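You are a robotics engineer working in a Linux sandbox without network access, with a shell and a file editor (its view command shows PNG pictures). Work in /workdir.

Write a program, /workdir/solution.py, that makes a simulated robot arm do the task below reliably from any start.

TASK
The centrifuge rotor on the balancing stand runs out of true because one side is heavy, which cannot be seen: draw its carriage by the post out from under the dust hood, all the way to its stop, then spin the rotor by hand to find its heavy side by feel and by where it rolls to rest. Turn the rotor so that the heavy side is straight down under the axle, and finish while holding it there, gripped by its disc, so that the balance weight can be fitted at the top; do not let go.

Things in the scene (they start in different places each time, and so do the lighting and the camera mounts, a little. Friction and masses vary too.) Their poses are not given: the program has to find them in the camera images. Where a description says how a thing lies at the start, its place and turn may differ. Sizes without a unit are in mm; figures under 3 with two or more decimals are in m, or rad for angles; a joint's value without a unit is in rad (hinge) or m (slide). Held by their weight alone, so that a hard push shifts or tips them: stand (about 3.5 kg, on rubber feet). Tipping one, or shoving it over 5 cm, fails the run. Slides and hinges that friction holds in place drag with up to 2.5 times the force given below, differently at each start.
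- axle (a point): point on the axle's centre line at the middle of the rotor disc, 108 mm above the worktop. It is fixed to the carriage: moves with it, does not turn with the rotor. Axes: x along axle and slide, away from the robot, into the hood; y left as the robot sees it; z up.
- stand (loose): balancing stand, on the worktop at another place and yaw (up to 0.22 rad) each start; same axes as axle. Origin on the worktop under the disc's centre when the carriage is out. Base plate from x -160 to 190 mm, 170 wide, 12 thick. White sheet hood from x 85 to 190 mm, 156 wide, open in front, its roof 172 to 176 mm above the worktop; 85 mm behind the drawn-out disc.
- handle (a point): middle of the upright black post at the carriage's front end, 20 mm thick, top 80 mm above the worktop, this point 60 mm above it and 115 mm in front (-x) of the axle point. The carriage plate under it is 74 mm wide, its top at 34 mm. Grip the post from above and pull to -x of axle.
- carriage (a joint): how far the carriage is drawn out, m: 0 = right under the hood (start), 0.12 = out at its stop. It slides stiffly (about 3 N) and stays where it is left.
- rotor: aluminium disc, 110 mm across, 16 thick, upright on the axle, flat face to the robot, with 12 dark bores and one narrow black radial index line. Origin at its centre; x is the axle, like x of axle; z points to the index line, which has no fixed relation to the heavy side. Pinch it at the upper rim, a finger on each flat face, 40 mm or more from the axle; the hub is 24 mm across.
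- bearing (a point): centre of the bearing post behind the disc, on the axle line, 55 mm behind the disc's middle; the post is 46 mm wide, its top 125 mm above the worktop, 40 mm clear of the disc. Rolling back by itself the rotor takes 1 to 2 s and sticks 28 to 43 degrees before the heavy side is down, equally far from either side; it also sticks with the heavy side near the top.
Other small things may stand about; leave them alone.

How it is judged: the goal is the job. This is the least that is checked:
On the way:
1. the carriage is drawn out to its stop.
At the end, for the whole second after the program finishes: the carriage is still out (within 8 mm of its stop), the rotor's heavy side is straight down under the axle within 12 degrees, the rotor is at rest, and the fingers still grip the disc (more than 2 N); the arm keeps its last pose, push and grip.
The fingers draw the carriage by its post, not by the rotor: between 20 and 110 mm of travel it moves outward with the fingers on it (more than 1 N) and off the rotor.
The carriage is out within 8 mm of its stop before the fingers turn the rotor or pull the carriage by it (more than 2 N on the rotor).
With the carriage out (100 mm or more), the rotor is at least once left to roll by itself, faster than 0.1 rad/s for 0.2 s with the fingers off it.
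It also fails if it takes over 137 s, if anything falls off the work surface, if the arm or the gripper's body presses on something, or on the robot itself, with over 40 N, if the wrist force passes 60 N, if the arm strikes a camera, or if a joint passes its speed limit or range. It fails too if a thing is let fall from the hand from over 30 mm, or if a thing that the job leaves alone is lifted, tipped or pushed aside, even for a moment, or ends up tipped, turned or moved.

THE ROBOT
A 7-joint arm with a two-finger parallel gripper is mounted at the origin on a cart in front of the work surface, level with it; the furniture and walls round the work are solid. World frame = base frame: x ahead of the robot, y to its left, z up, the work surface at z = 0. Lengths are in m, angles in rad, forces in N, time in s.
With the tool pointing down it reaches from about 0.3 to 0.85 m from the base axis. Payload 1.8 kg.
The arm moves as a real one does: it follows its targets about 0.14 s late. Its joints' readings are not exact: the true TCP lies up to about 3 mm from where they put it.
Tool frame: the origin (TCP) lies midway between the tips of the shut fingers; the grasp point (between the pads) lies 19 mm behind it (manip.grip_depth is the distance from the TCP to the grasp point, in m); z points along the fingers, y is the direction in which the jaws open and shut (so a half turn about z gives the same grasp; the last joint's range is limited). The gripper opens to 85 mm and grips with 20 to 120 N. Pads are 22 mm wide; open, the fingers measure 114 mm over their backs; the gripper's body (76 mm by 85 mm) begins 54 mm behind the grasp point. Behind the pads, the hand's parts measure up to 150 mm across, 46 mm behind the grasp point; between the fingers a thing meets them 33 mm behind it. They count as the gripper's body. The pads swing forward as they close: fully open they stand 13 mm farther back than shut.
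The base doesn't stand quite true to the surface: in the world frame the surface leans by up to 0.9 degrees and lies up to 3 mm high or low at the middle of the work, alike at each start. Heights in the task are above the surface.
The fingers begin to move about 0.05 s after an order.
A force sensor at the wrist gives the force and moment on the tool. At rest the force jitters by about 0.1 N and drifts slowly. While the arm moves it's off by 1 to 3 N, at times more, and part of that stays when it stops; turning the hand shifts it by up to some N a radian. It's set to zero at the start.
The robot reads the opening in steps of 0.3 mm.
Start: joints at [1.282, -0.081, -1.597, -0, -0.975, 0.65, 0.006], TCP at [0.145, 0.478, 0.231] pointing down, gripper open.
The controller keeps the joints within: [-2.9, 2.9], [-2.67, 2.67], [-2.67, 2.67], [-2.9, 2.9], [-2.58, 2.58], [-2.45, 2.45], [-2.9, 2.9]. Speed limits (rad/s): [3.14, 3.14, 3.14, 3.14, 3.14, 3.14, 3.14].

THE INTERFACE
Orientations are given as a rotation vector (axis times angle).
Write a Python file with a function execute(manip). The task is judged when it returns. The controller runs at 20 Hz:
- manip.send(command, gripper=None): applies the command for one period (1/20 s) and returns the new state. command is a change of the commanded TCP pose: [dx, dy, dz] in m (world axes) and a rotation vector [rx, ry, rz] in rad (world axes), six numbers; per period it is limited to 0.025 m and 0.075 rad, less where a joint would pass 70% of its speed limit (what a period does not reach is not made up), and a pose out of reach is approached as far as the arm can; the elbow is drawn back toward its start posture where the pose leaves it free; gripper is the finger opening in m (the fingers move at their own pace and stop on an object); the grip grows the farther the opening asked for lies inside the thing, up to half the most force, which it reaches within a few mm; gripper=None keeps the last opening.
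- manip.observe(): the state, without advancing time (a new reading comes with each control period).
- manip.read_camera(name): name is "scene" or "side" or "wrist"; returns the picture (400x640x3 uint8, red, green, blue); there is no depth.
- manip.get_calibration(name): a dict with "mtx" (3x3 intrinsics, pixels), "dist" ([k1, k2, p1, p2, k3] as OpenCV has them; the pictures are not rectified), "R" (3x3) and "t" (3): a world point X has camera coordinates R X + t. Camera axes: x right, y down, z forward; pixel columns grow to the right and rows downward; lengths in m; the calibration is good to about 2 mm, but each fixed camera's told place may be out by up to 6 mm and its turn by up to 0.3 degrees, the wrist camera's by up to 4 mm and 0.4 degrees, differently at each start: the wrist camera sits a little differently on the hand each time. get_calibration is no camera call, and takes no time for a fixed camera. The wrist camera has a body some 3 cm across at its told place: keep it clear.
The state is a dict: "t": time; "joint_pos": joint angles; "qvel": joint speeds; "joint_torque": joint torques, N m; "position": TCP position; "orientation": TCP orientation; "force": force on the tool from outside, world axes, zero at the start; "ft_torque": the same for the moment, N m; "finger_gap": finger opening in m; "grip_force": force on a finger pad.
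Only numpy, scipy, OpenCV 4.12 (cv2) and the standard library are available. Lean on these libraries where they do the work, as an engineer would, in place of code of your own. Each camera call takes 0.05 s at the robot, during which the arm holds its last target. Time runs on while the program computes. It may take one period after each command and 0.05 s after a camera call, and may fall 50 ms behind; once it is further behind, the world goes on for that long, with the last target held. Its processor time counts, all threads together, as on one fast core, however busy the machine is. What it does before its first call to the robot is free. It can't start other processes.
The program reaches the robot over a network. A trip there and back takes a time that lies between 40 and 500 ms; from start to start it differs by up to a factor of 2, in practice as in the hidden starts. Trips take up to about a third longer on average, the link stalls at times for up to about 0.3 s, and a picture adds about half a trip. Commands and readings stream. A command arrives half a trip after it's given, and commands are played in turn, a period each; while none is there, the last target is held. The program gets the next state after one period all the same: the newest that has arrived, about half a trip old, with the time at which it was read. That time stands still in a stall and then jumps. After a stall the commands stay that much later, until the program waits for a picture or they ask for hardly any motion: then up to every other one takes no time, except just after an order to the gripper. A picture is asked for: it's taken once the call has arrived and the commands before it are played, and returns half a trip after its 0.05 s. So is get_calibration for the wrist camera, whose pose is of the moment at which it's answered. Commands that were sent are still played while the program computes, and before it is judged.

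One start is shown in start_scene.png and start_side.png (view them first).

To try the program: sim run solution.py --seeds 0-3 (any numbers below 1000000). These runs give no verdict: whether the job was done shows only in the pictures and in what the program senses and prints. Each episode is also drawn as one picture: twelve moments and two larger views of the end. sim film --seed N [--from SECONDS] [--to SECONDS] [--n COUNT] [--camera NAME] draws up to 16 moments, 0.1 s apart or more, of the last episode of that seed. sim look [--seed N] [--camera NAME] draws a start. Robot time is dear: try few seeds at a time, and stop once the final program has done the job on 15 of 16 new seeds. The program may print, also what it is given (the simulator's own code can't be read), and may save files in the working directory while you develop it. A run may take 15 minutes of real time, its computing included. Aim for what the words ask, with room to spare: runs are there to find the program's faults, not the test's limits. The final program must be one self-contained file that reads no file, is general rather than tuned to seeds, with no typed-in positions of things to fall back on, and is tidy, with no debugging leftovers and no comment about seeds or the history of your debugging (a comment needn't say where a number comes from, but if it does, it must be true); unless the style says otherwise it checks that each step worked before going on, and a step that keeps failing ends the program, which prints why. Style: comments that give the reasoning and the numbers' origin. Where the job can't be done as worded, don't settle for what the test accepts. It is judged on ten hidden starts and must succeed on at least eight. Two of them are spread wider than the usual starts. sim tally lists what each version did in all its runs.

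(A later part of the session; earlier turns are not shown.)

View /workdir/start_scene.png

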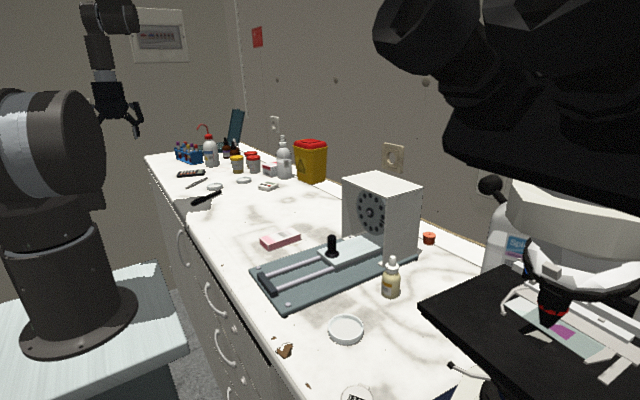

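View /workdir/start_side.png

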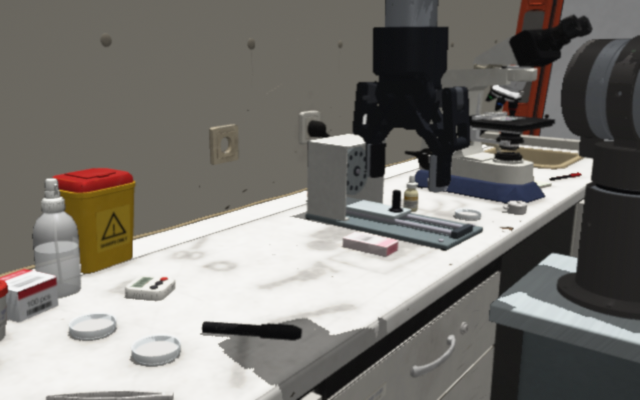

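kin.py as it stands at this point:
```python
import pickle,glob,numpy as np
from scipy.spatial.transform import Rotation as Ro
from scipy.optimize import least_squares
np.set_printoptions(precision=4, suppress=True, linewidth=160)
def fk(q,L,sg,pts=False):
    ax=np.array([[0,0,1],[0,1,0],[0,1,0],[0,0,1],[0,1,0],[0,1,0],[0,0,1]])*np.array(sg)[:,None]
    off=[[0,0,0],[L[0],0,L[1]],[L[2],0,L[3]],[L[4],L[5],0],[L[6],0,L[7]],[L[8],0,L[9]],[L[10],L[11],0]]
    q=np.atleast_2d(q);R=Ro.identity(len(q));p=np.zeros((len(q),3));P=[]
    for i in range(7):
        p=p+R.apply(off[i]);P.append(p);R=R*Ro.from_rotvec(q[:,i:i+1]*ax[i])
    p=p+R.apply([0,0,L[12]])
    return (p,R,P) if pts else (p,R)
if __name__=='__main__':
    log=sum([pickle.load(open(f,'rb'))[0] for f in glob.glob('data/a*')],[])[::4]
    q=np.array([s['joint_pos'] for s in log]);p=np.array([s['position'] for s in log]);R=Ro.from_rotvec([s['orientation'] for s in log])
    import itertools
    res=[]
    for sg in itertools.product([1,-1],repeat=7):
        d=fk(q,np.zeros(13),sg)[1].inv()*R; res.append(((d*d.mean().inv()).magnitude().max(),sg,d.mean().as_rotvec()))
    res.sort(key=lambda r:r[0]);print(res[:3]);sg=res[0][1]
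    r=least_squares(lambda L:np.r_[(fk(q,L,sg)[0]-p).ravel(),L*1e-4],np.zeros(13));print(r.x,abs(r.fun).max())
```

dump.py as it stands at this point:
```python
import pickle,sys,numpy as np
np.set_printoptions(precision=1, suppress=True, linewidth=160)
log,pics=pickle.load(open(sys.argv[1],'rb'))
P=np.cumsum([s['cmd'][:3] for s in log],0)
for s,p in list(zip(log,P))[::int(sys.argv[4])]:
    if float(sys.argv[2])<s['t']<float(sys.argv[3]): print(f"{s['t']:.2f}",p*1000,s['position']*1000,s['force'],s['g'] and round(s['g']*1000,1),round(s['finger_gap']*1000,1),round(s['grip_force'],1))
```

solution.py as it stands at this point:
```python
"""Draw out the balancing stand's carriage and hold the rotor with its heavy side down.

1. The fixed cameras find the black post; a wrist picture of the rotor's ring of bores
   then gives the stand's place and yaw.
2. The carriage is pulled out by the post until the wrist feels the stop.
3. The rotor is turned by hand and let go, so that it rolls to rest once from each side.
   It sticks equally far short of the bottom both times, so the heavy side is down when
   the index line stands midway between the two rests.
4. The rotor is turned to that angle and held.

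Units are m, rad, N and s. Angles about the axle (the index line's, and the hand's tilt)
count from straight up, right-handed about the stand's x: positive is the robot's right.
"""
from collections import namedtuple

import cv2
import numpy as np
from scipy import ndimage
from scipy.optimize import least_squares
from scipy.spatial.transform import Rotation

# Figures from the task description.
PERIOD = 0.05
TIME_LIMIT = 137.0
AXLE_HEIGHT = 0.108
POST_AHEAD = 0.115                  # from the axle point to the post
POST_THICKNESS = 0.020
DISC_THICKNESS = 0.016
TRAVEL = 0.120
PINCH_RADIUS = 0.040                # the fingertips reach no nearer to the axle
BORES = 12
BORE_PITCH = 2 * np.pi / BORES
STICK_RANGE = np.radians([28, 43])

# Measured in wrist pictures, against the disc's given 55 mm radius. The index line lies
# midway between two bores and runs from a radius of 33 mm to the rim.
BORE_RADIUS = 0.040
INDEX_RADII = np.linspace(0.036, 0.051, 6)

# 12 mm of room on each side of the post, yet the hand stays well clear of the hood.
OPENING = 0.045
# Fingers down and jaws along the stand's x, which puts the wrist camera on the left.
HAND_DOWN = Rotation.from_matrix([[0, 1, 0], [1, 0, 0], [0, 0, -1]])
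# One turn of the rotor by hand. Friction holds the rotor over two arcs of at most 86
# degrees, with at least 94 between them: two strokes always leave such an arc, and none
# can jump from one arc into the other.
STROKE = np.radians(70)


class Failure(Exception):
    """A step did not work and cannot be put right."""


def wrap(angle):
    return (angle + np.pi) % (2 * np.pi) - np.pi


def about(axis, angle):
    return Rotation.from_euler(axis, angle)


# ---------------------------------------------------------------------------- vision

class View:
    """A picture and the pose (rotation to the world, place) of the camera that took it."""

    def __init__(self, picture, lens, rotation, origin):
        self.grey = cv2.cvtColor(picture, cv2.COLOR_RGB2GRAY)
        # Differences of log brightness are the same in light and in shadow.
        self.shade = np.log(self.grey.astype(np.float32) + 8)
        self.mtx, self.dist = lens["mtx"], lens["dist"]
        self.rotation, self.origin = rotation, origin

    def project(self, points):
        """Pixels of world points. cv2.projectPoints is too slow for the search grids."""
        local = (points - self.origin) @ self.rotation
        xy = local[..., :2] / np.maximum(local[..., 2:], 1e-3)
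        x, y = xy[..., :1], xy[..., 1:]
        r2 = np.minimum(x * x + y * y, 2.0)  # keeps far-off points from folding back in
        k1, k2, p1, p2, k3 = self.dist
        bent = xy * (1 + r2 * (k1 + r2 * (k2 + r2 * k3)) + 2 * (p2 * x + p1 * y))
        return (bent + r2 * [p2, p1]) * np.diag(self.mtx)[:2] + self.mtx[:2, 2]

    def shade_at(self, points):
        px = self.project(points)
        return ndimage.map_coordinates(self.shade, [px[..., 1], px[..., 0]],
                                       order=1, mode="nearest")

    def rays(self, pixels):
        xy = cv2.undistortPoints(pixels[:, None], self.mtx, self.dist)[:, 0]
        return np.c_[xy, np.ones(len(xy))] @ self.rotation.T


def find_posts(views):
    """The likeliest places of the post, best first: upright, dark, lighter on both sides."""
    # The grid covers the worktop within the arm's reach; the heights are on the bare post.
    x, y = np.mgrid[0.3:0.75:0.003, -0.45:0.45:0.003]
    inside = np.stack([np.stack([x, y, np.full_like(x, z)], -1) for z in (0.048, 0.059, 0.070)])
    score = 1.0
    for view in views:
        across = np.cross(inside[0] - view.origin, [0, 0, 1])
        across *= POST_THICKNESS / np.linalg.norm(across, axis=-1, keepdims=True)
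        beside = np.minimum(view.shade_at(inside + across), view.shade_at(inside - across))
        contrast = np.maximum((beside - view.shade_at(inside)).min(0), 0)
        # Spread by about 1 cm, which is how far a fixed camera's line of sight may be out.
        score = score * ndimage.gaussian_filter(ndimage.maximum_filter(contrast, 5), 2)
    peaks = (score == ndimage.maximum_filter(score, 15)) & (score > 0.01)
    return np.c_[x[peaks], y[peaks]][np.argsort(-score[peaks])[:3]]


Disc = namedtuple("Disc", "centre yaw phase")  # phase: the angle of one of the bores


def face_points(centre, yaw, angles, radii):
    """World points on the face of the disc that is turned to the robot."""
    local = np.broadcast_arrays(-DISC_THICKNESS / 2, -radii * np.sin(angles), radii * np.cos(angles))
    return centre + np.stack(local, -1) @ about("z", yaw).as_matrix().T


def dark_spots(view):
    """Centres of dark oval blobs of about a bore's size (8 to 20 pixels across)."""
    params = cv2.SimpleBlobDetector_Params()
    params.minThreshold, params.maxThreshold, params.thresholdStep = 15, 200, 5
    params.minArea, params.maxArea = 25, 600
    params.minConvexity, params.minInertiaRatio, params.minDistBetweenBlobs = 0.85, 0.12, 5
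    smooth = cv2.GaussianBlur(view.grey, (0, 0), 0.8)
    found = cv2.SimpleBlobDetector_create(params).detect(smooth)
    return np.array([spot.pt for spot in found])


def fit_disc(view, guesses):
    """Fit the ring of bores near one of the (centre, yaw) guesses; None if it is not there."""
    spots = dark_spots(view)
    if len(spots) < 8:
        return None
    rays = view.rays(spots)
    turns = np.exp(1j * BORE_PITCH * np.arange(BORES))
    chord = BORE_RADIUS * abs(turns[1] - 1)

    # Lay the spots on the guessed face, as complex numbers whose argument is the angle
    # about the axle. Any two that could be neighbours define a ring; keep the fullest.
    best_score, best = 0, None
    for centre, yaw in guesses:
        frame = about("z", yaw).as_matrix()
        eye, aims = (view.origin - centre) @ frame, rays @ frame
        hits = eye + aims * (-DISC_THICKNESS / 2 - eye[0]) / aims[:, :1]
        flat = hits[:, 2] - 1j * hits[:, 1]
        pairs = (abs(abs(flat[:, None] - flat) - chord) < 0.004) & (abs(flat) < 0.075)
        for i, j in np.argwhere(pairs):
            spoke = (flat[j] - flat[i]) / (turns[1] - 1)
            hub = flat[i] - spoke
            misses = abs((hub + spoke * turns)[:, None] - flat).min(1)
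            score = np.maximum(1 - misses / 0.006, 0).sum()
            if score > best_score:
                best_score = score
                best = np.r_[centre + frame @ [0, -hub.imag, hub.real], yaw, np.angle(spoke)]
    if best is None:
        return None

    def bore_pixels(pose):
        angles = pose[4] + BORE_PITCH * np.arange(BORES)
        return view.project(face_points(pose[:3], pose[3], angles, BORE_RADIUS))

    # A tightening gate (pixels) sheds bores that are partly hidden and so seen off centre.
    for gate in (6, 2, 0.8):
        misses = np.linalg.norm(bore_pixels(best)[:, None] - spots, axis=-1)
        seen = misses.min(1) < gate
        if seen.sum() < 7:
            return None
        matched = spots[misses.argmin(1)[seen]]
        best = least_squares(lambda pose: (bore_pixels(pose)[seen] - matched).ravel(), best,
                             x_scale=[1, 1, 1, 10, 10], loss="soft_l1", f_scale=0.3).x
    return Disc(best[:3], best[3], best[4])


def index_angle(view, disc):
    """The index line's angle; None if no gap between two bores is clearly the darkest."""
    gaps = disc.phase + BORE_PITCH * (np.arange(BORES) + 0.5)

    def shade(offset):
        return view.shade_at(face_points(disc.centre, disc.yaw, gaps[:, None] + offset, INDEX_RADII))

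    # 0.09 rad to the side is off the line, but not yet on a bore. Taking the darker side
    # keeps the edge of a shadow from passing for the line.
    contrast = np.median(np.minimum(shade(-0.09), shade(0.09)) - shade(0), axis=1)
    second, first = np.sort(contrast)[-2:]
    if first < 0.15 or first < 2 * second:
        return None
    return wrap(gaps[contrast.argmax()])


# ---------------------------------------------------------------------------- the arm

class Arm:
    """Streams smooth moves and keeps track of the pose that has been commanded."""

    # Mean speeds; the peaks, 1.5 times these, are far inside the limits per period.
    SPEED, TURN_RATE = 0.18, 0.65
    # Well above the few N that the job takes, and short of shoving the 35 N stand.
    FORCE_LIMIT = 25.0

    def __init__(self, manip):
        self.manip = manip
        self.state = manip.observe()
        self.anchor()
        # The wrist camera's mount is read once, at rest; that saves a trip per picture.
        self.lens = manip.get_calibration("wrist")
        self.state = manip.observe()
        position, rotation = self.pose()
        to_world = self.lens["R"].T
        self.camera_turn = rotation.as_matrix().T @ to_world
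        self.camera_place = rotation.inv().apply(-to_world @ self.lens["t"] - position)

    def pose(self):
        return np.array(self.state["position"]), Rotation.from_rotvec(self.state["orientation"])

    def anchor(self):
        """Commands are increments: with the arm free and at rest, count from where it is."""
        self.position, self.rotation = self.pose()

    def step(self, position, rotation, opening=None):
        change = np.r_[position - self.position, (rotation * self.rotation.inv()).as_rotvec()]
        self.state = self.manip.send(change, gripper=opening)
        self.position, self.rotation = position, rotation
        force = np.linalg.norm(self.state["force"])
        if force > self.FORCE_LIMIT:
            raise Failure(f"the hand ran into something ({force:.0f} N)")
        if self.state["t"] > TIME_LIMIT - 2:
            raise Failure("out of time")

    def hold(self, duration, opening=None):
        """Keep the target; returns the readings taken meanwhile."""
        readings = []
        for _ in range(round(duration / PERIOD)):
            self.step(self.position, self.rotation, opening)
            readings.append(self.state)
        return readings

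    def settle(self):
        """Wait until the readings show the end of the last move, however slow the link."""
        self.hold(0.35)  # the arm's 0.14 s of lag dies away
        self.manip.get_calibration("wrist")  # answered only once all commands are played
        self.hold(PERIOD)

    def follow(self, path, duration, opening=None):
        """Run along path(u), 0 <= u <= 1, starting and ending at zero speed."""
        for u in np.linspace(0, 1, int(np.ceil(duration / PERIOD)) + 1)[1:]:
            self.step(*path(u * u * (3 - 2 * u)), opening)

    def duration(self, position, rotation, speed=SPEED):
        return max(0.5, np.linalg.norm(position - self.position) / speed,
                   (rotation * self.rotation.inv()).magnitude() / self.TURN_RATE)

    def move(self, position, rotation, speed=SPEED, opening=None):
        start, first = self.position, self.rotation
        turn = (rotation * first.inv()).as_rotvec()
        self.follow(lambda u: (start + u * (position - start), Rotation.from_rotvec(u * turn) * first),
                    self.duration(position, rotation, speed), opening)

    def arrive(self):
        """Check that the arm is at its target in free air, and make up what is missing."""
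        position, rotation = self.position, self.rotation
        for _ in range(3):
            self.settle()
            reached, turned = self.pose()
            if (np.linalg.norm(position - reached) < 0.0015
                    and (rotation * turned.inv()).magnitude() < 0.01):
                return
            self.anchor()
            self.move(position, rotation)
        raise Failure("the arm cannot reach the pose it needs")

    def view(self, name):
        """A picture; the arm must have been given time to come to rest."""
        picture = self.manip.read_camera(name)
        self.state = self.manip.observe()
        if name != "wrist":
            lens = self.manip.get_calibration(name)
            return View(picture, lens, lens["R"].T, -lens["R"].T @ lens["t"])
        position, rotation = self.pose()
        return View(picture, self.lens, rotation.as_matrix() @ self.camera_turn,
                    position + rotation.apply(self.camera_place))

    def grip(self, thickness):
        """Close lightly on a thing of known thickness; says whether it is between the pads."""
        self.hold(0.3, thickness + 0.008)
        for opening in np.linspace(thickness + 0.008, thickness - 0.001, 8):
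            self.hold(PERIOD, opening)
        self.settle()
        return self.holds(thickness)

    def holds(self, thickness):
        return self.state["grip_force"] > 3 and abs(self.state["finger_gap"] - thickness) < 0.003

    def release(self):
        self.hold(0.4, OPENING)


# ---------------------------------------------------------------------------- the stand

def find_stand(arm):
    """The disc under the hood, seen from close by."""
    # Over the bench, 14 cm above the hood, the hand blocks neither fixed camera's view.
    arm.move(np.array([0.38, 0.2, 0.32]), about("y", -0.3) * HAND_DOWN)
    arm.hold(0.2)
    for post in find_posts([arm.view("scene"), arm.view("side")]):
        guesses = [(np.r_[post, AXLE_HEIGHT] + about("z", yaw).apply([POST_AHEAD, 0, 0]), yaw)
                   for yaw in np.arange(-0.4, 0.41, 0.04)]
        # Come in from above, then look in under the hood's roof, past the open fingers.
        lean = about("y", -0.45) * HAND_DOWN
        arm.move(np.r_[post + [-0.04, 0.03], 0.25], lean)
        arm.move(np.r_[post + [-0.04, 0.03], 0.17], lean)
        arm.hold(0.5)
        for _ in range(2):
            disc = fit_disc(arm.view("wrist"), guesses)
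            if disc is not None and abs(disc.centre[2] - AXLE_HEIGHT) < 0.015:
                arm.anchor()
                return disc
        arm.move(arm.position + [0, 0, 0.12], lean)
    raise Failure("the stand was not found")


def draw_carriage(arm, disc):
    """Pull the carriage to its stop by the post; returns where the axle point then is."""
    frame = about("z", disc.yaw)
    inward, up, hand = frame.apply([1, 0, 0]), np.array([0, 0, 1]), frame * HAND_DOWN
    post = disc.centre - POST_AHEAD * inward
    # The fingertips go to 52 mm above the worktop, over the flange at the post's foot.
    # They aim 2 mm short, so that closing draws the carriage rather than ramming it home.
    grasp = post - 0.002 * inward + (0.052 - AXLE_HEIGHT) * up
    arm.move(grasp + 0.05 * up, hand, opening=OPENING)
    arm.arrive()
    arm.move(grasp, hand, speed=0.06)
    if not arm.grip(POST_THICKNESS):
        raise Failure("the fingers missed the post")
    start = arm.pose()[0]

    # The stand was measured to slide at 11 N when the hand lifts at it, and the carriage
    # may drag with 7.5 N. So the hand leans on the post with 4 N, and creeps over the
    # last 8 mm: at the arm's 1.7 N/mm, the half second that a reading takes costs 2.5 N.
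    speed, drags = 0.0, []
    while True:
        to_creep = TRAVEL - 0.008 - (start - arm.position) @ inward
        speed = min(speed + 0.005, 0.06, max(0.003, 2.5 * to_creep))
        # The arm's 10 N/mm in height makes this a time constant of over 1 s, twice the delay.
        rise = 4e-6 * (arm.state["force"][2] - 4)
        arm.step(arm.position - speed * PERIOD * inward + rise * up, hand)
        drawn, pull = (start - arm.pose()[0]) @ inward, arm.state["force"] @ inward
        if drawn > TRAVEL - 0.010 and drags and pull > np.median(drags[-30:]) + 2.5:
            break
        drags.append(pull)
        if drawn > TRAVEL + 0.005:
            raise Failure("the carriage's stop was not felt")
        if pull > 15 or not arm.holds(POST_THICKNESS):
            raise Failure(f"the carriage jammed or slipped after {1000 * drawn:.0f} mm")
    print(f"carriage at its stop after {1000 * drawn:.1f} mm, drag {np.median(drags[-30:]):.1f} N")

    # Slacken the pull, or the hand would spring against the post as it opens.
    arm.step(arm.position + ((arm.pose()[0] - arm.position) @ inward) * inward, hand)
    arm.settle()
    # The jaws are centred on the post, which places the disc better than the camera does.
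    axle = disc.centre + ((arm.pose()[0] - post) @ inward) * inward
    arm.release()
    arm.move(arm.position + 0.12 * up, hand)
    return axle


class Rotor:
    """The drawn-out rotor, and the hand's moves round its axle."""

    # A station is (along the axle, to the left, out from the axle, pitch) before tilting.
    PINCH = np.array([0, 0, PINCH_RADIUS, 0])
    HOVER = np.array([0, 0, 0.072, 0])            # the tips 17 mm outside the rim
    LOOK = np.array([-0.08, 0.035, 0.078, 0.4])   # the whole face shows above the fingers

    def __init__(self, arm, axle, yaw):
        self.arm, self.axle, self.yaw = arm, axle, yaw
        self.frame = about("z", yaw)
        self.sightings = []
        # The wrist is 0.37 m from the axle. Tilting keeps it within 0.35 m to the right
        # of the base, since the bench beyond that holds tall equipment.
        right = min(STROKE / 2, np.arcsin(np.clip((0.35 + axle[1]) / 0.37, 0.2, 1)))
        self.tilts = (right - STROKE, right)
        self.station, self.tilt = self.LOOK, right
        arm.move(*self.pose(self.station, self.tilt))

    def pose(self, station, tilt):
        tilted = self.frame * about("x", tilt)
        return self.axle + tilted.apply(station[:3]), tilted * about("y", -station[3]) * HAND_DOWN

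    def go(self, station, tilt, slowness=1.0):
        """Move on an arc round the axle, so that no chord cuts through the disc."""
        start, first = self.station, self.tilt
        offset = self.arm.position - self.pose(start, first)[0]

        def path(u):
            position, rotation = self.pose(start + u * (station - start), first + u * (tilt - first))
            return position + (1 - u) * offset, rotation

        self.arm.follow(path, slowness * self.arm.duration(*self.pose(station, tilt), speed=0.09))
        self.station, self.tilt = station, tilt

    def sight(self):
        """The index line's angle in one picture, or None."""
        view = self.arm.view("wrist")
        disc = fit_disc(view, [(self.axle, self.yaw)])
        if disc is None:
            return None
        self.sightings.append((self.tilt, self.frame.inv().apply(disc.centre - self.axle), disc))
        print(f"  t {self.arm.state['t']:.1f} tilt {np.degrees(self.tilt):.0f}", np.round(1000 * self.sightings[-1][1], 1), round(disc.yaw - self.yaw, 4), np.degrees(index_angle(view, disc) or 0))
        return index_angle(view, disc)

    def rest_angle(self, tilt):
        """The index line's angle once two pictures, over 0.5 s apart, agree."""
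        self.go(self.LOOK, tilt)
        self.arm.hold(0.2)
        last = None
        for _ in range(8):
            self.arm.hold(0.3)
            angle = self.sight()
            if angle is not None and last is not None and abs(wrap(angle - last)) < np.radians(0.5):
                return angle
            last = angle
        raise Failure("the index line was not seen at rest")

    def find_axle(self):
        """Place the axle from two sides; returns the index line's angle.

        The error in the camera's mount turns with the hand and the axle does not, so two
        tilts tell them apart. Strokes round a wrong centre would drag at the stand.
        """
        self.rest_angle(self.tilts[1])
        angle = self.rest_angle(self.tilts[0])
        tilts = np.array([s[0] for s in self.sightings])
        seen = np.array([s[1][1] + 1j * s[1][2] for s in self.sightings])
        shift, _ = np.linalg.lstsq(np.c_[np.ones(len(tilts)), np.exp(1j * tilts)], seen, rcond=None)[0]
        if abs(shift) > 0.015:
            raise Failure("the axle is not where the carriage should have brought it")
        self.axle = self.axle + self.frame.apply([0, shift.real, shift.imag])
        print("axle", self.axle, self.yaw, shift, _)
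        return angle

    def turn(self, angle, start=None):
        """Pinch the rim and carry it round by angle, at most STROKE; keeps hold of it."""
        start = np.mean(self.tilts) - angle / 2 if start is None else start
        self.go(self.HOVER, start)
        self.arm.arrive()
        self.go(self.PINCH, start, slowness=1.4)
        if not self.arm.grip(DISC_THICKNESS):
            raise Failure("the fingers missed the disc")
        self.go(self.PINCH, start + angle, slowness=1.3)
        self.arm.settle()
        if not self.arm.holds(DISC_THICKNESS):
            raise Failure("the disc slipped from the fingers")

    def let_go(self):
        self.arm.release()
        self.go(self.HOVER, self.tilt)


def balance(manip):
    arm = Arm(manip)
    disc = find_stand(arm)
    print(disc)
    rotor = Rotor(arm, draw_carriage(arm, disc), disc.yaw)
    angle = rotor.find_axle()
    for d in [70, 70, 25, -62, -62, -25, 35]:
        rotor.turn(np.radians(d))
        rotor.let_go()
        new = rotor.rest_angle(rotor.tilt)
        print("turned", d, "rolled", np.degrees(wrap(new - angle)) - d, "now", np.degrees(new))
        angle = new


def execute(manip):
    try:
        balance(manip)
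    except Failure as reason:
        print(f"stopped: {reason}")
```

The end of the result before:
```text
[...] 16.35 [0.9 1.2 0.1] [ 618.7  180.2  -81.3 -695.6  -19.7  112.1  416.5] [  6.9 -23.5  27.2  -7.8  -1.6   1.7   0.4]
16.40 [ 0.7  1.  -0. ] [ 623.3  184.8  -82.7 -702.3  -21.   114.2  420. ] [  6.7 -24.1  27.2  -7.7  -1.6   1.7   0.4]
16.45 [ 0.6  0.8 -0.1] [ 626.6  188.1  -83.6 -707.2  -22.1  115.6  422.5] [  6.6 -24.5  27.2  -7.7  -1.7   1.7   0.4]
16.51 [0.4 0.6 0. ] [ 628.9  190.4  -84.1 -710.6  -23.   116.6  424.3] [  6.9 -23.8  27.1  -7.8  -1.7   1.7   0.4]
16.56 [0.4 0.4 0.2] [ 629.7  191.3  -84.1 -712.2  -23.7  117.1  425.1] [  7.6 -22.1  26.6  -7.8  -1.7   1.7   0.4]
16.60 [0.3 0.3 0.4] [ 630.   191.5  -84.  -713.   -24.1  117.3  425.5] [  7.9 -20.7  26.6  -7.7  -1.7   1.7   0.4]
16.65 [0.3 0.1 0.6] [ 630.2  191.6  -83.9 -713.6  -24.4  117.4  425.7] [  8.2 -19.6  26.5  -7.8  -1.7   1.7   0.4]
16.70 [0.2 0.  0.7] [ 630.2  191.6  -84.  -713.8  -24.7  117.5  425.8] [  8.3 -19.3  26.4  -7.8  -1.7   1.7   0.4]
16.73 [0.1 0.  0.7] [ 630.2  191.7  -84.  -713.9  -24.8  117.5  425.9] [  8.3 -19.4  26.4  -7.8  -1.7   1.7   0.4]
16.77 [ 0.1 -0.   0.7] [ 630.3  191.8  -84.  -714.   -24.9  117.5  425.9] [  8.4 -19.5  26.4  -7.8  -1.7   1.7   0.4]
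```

```bash
cd /workdir; cat > clear.py <<'E'
import pickle,sys,numpy as np
from kin import fk
L=[0,0.3192,0,0.3226,0,0.0152,0,0.4473,0,0.1313,0,-0.0183,0.3295];sg=(1,1,-1,1,-1,1,1)
for f in sys.argv[1:]:
    log,pics=pickle.load(open(f,'rb'));q=np.array([s['joint_pos'] for s in log]);p,R,P=fk(q,L,sg,True)
    print(f,'q range',q.min(0).round(2),q.max(0).round(2))
    for n,X in(('elbow',P[2]),('J5',P[4]),('J6',P[5])):
        print('  ',n,'most right',X[X[:,1].argmin()].round(3),'most left',X[X[:,1].argmax()].round(3),'to eyepiece %.3f'%np.linalg.norm(X-[.234,-.498,.421],axis=1).min(),'to shoulder %.3f'%np.linalg.norm(X-[0,0,.32],axis=1).min())
E
python3 clear.py data/r14888889.pkl
python3 - <<'E'
s=open('solution.py').read()
a=s.index('    def grip('); b=s.index('    def holds')
s=s[:a]+'''    def grip(self, thickness, force):
        """Close on a thing with about the given force; says whether it is between the pads."""
        # Stop just short first, so that the pads meet the thing slowly.
        self.hold(0.25, thickness + 0.006)
        opening = self.openings.get((thickness, force), thickness - force / self.PAD_STIFFNESS)
        for partway in np.linspace(thickness + 0.006, opening, 6):
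            self.hold(PERIOD, partway)
        for _ in range(5):
            self.hold(0.1, opening)
            self.settle()
            excess = self.state["grip_force"] - force
            print("   grip", opening, self.state["grip_force"], self.state["finger_gap"], self.state["force"])
            if abs(excess) < 0.25 * force:
                self.openings[thickness, force] = opening
                break
            opening += excess / self.PAD_STIFFNESS
        return self.holds(thickness)

'''+s[b:]
s=s.replace('''    FORCE_LIMIT = 25.0
''','''    FORCE_LIMIT = 25.0
    # Measured: the grip grows by about 20 N for each mm ordered inside a thing.
    PAD_STIFFNESS = 20e3
''').replace('''        self.anchor()
        # The wrist''','''        self.openings = {}  # the orders that gave the wanted grips, to start from next time
        self.anchor()
        # The wrist''')
s=s.replace('arm.grip(POST_THICKNESS)','arm.grip(POST_THICKNESS, 10)').replace('arm.grip(DISC_THICKNESS)','arm.grip(DISC_THICKNESS, 6)').replace('"grip_force"] > 3','"grip_force"] > 2.5')
s=s.replace('[-0.04, 0.03]','[-0.04, -0.03]').replace('[-0.08, 0.035, 0.078, 0.4]','[-0.08, -0.03, 0.078, 0.4]').replace('[-30:]) + 2.5','[-30:]) + 2')
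s=s.replace('np.clip((0.35 + axle[1]) / 0.37, 0.2, 1)','np.clip((0.33 + axle[1]) / 0.55, 0.1, 1)')
open('solution.py','w').write(s)
E
cat solution.py wrap.py > dev.py; sim run dev.py --seeds 3
```

```text
data/r14888889.pkl q range [-1.01 -0.83 -2.42 -0.72 -1.13  0.15 -2.51] [ 1.28  0.08 -1.6   0.65 -0.82  0.65  0.01]
   elbow most right [-0.16  -0.123  0.571] most left [-0.125  0.115  0.594] to eyepiece 0.529 to shoulder 0.322
   J5 most right [ 0.219 -0.317  0.555] most left [0.106 0.409 0.663] to eyepiece 0.226 to shoulder 0.294
   J6 most right [ 0.301 -0.316  0.453] most left [0.128 0.485 0.558] to eyepiece 0.196 to shoulder 0.296
seed 3: ran (13.68 s, 0.09 s of it while the program computed)
  peaks (forces smoothed over 0.04 s; joint_speed as a share of its limit): {'wrist_N': 2.31, 'joint_speed': 0.4}
  printed:
    Disc(centre=array([ 0.60723539, -0.118981  ,  0.10869877]), yaw=np.float64(0.04082481341468994), phase=np.float64(-1.5692202000181816))
    stopped: the arm cannot reach the pose it needs
    data/r15012132.pkl
seed 3 drawn, picture: /workdir/pics/film_9_3.png
1 run
```

```bash
cd /workdir; python3 dump.py data/r15012132.pkl 8 14 2
```

```text
8.02 [ 342.8 -603.6 -125.1] [ 452.3 -149.7  165.5] [-2.3 -0.1  0.3] 45.0 65.0 0.0
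8.12 [ 344.8 -602.  -129. ] [ 456.5 -146.9  157.3] [-0.5 -1.   1.3] 45.0 50.2 0.0
8.20 [ 344.8 -602.  -129. ] [ 462.2 -143.   147.5] [-2.3 -1.   0.1] None 45.0 0.0
8.33 [ 344.8 -602.  -129. ] [ 472.4 -134.9  127.5] [ 0.2 -0.1  0.3] None 45.0 0.0
8.43 [ 344.8 -602.  -129. ] [ 479.7 -129.3  112.7] [ 0.6 -0.9  0.9] None 45.0 0.0
8.96 [ 344.8 -602.  -129. ] [ 488.8 -123.6   99.7] [-0.   0.1 -0.4] None 45.0 0.0
9.07 [ 345.  -602.  -128.7] [ 489.4 -123.6  100.7] [-0.2  0.5 -0.5] None 45.0 0.0
9.16 [ 345.4 -602.1 -127.9] [ 489.9 -123.6  101.5] [-0.3  0.  -0.2] None 45.0 0.0
9.26 [ 345.9 -602.1 -127. ] [ 490.1 -123.6  101.9] [-0.6  0.1 -0.1] None 45.0 0.0
9.28 [ 346.2 -602.2 -126.3] [ 490.1 -123.6  102. ] [-0.7 -0.1 -0.5] None 45.0 0.0
9.38 [ 346.4 -602.2 -126. ] [ 490.1 -123.6  102.1] [-0.6  0.1 -0.4] None 45.0 0.0
9.56 [ 346.4 -602.2 -126. ] [ 490.3 -123.6  102.4] [-0.5 -0.3 -0. ] None 45.0 0.0
9.62 [ 346.4 -602.2 -126. ] [ 490.6 -123.7  102.9] [-0.5  0.1 -0.3] None 45.0 0.0
9.74 [ 346.4 -602.2 -126. ] [ 491.2 -123.8  104. ] [-0.3 -0.2 -0.1] None 45.0 0.0
10.24 [ 346.4 -602.2 -126. ] [ 492.1 -123.9  105.3] [-0.2 -0.1 -0.3] None 45.0 0.0
10.34 [ 346.2 -602.2 -126.3] [ 492.1 -123.9  105.4] [-0.6 -0.  -0.4] None 45.0 0.0
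10.43 [ 345.8 -602.1 -126.9] [ 492.1 -123.9  105.3] [-0.6  0.1 -0.4] None 45.0 0.0
10.53 [ 345.3 -602.1 -127.7] [ 492.1 -123.9  105.4] [-0.5  0.1 -0.2] None 45.0 0.0
10.61 [ 344.9 -602.1 -128.4] [ 492.1 -123.9  105.4] [-0.4  0.  -0.3] None 45.0 0.0
10.71 [ 344.7 -602.  -128.6] [ 492.1 -123.9  105.4] [-0.5  0.  -0.2] None 45.0 0.0
10.81 [ 344.7 -602.  -128.6] [ 492.1 -123.9  105.4] [-0.6  0.1 -0.3] None 45.0 0.0
10.93 [ 344.7 -602.  -128.6] [ 492.1 -123.9  105.4] [-0.4  0.  -0.3] None 45.0 0.0
10.97 [ 344.7 -602.  -128.6] [ 492.1 -123.9  105.4] [-0.5  0.1 -0.3] None 45.0 0.0
11.49 [ 344.7 -602.  -128.6] [ 491.7 -123.8  105. ] [-0.5 -0.1 -0.3] None 45.0 0.0
11.59 [ 344.5 -602.  -128.9] [ 491.4 -123.7  104.5] [-0.5  0.  -0.4] None 45.0 0.0
11.72 [ 344.2 -602.  -129.5] [ 490.6 -123.5  103.5] [-0.4  0.3 -0.4] None 45.0 0.0
11.80 [ 343.8 -602.  -130.2] [ 490.2 -123.7  103.1] [-0.7  0.1 -0.5] None 45.0 0.0
11.90 [ 343.4 -602.  -130.7] [ 490.  -123.9  102.9] [-0.3 -0.  -0.3] None 45.0 0.0
12.03 [ 343.3 -602.  -131. ] [ 489.9 -123.7  102.8] [-0.4  0.  -0.4] None 45.0 0.0
```

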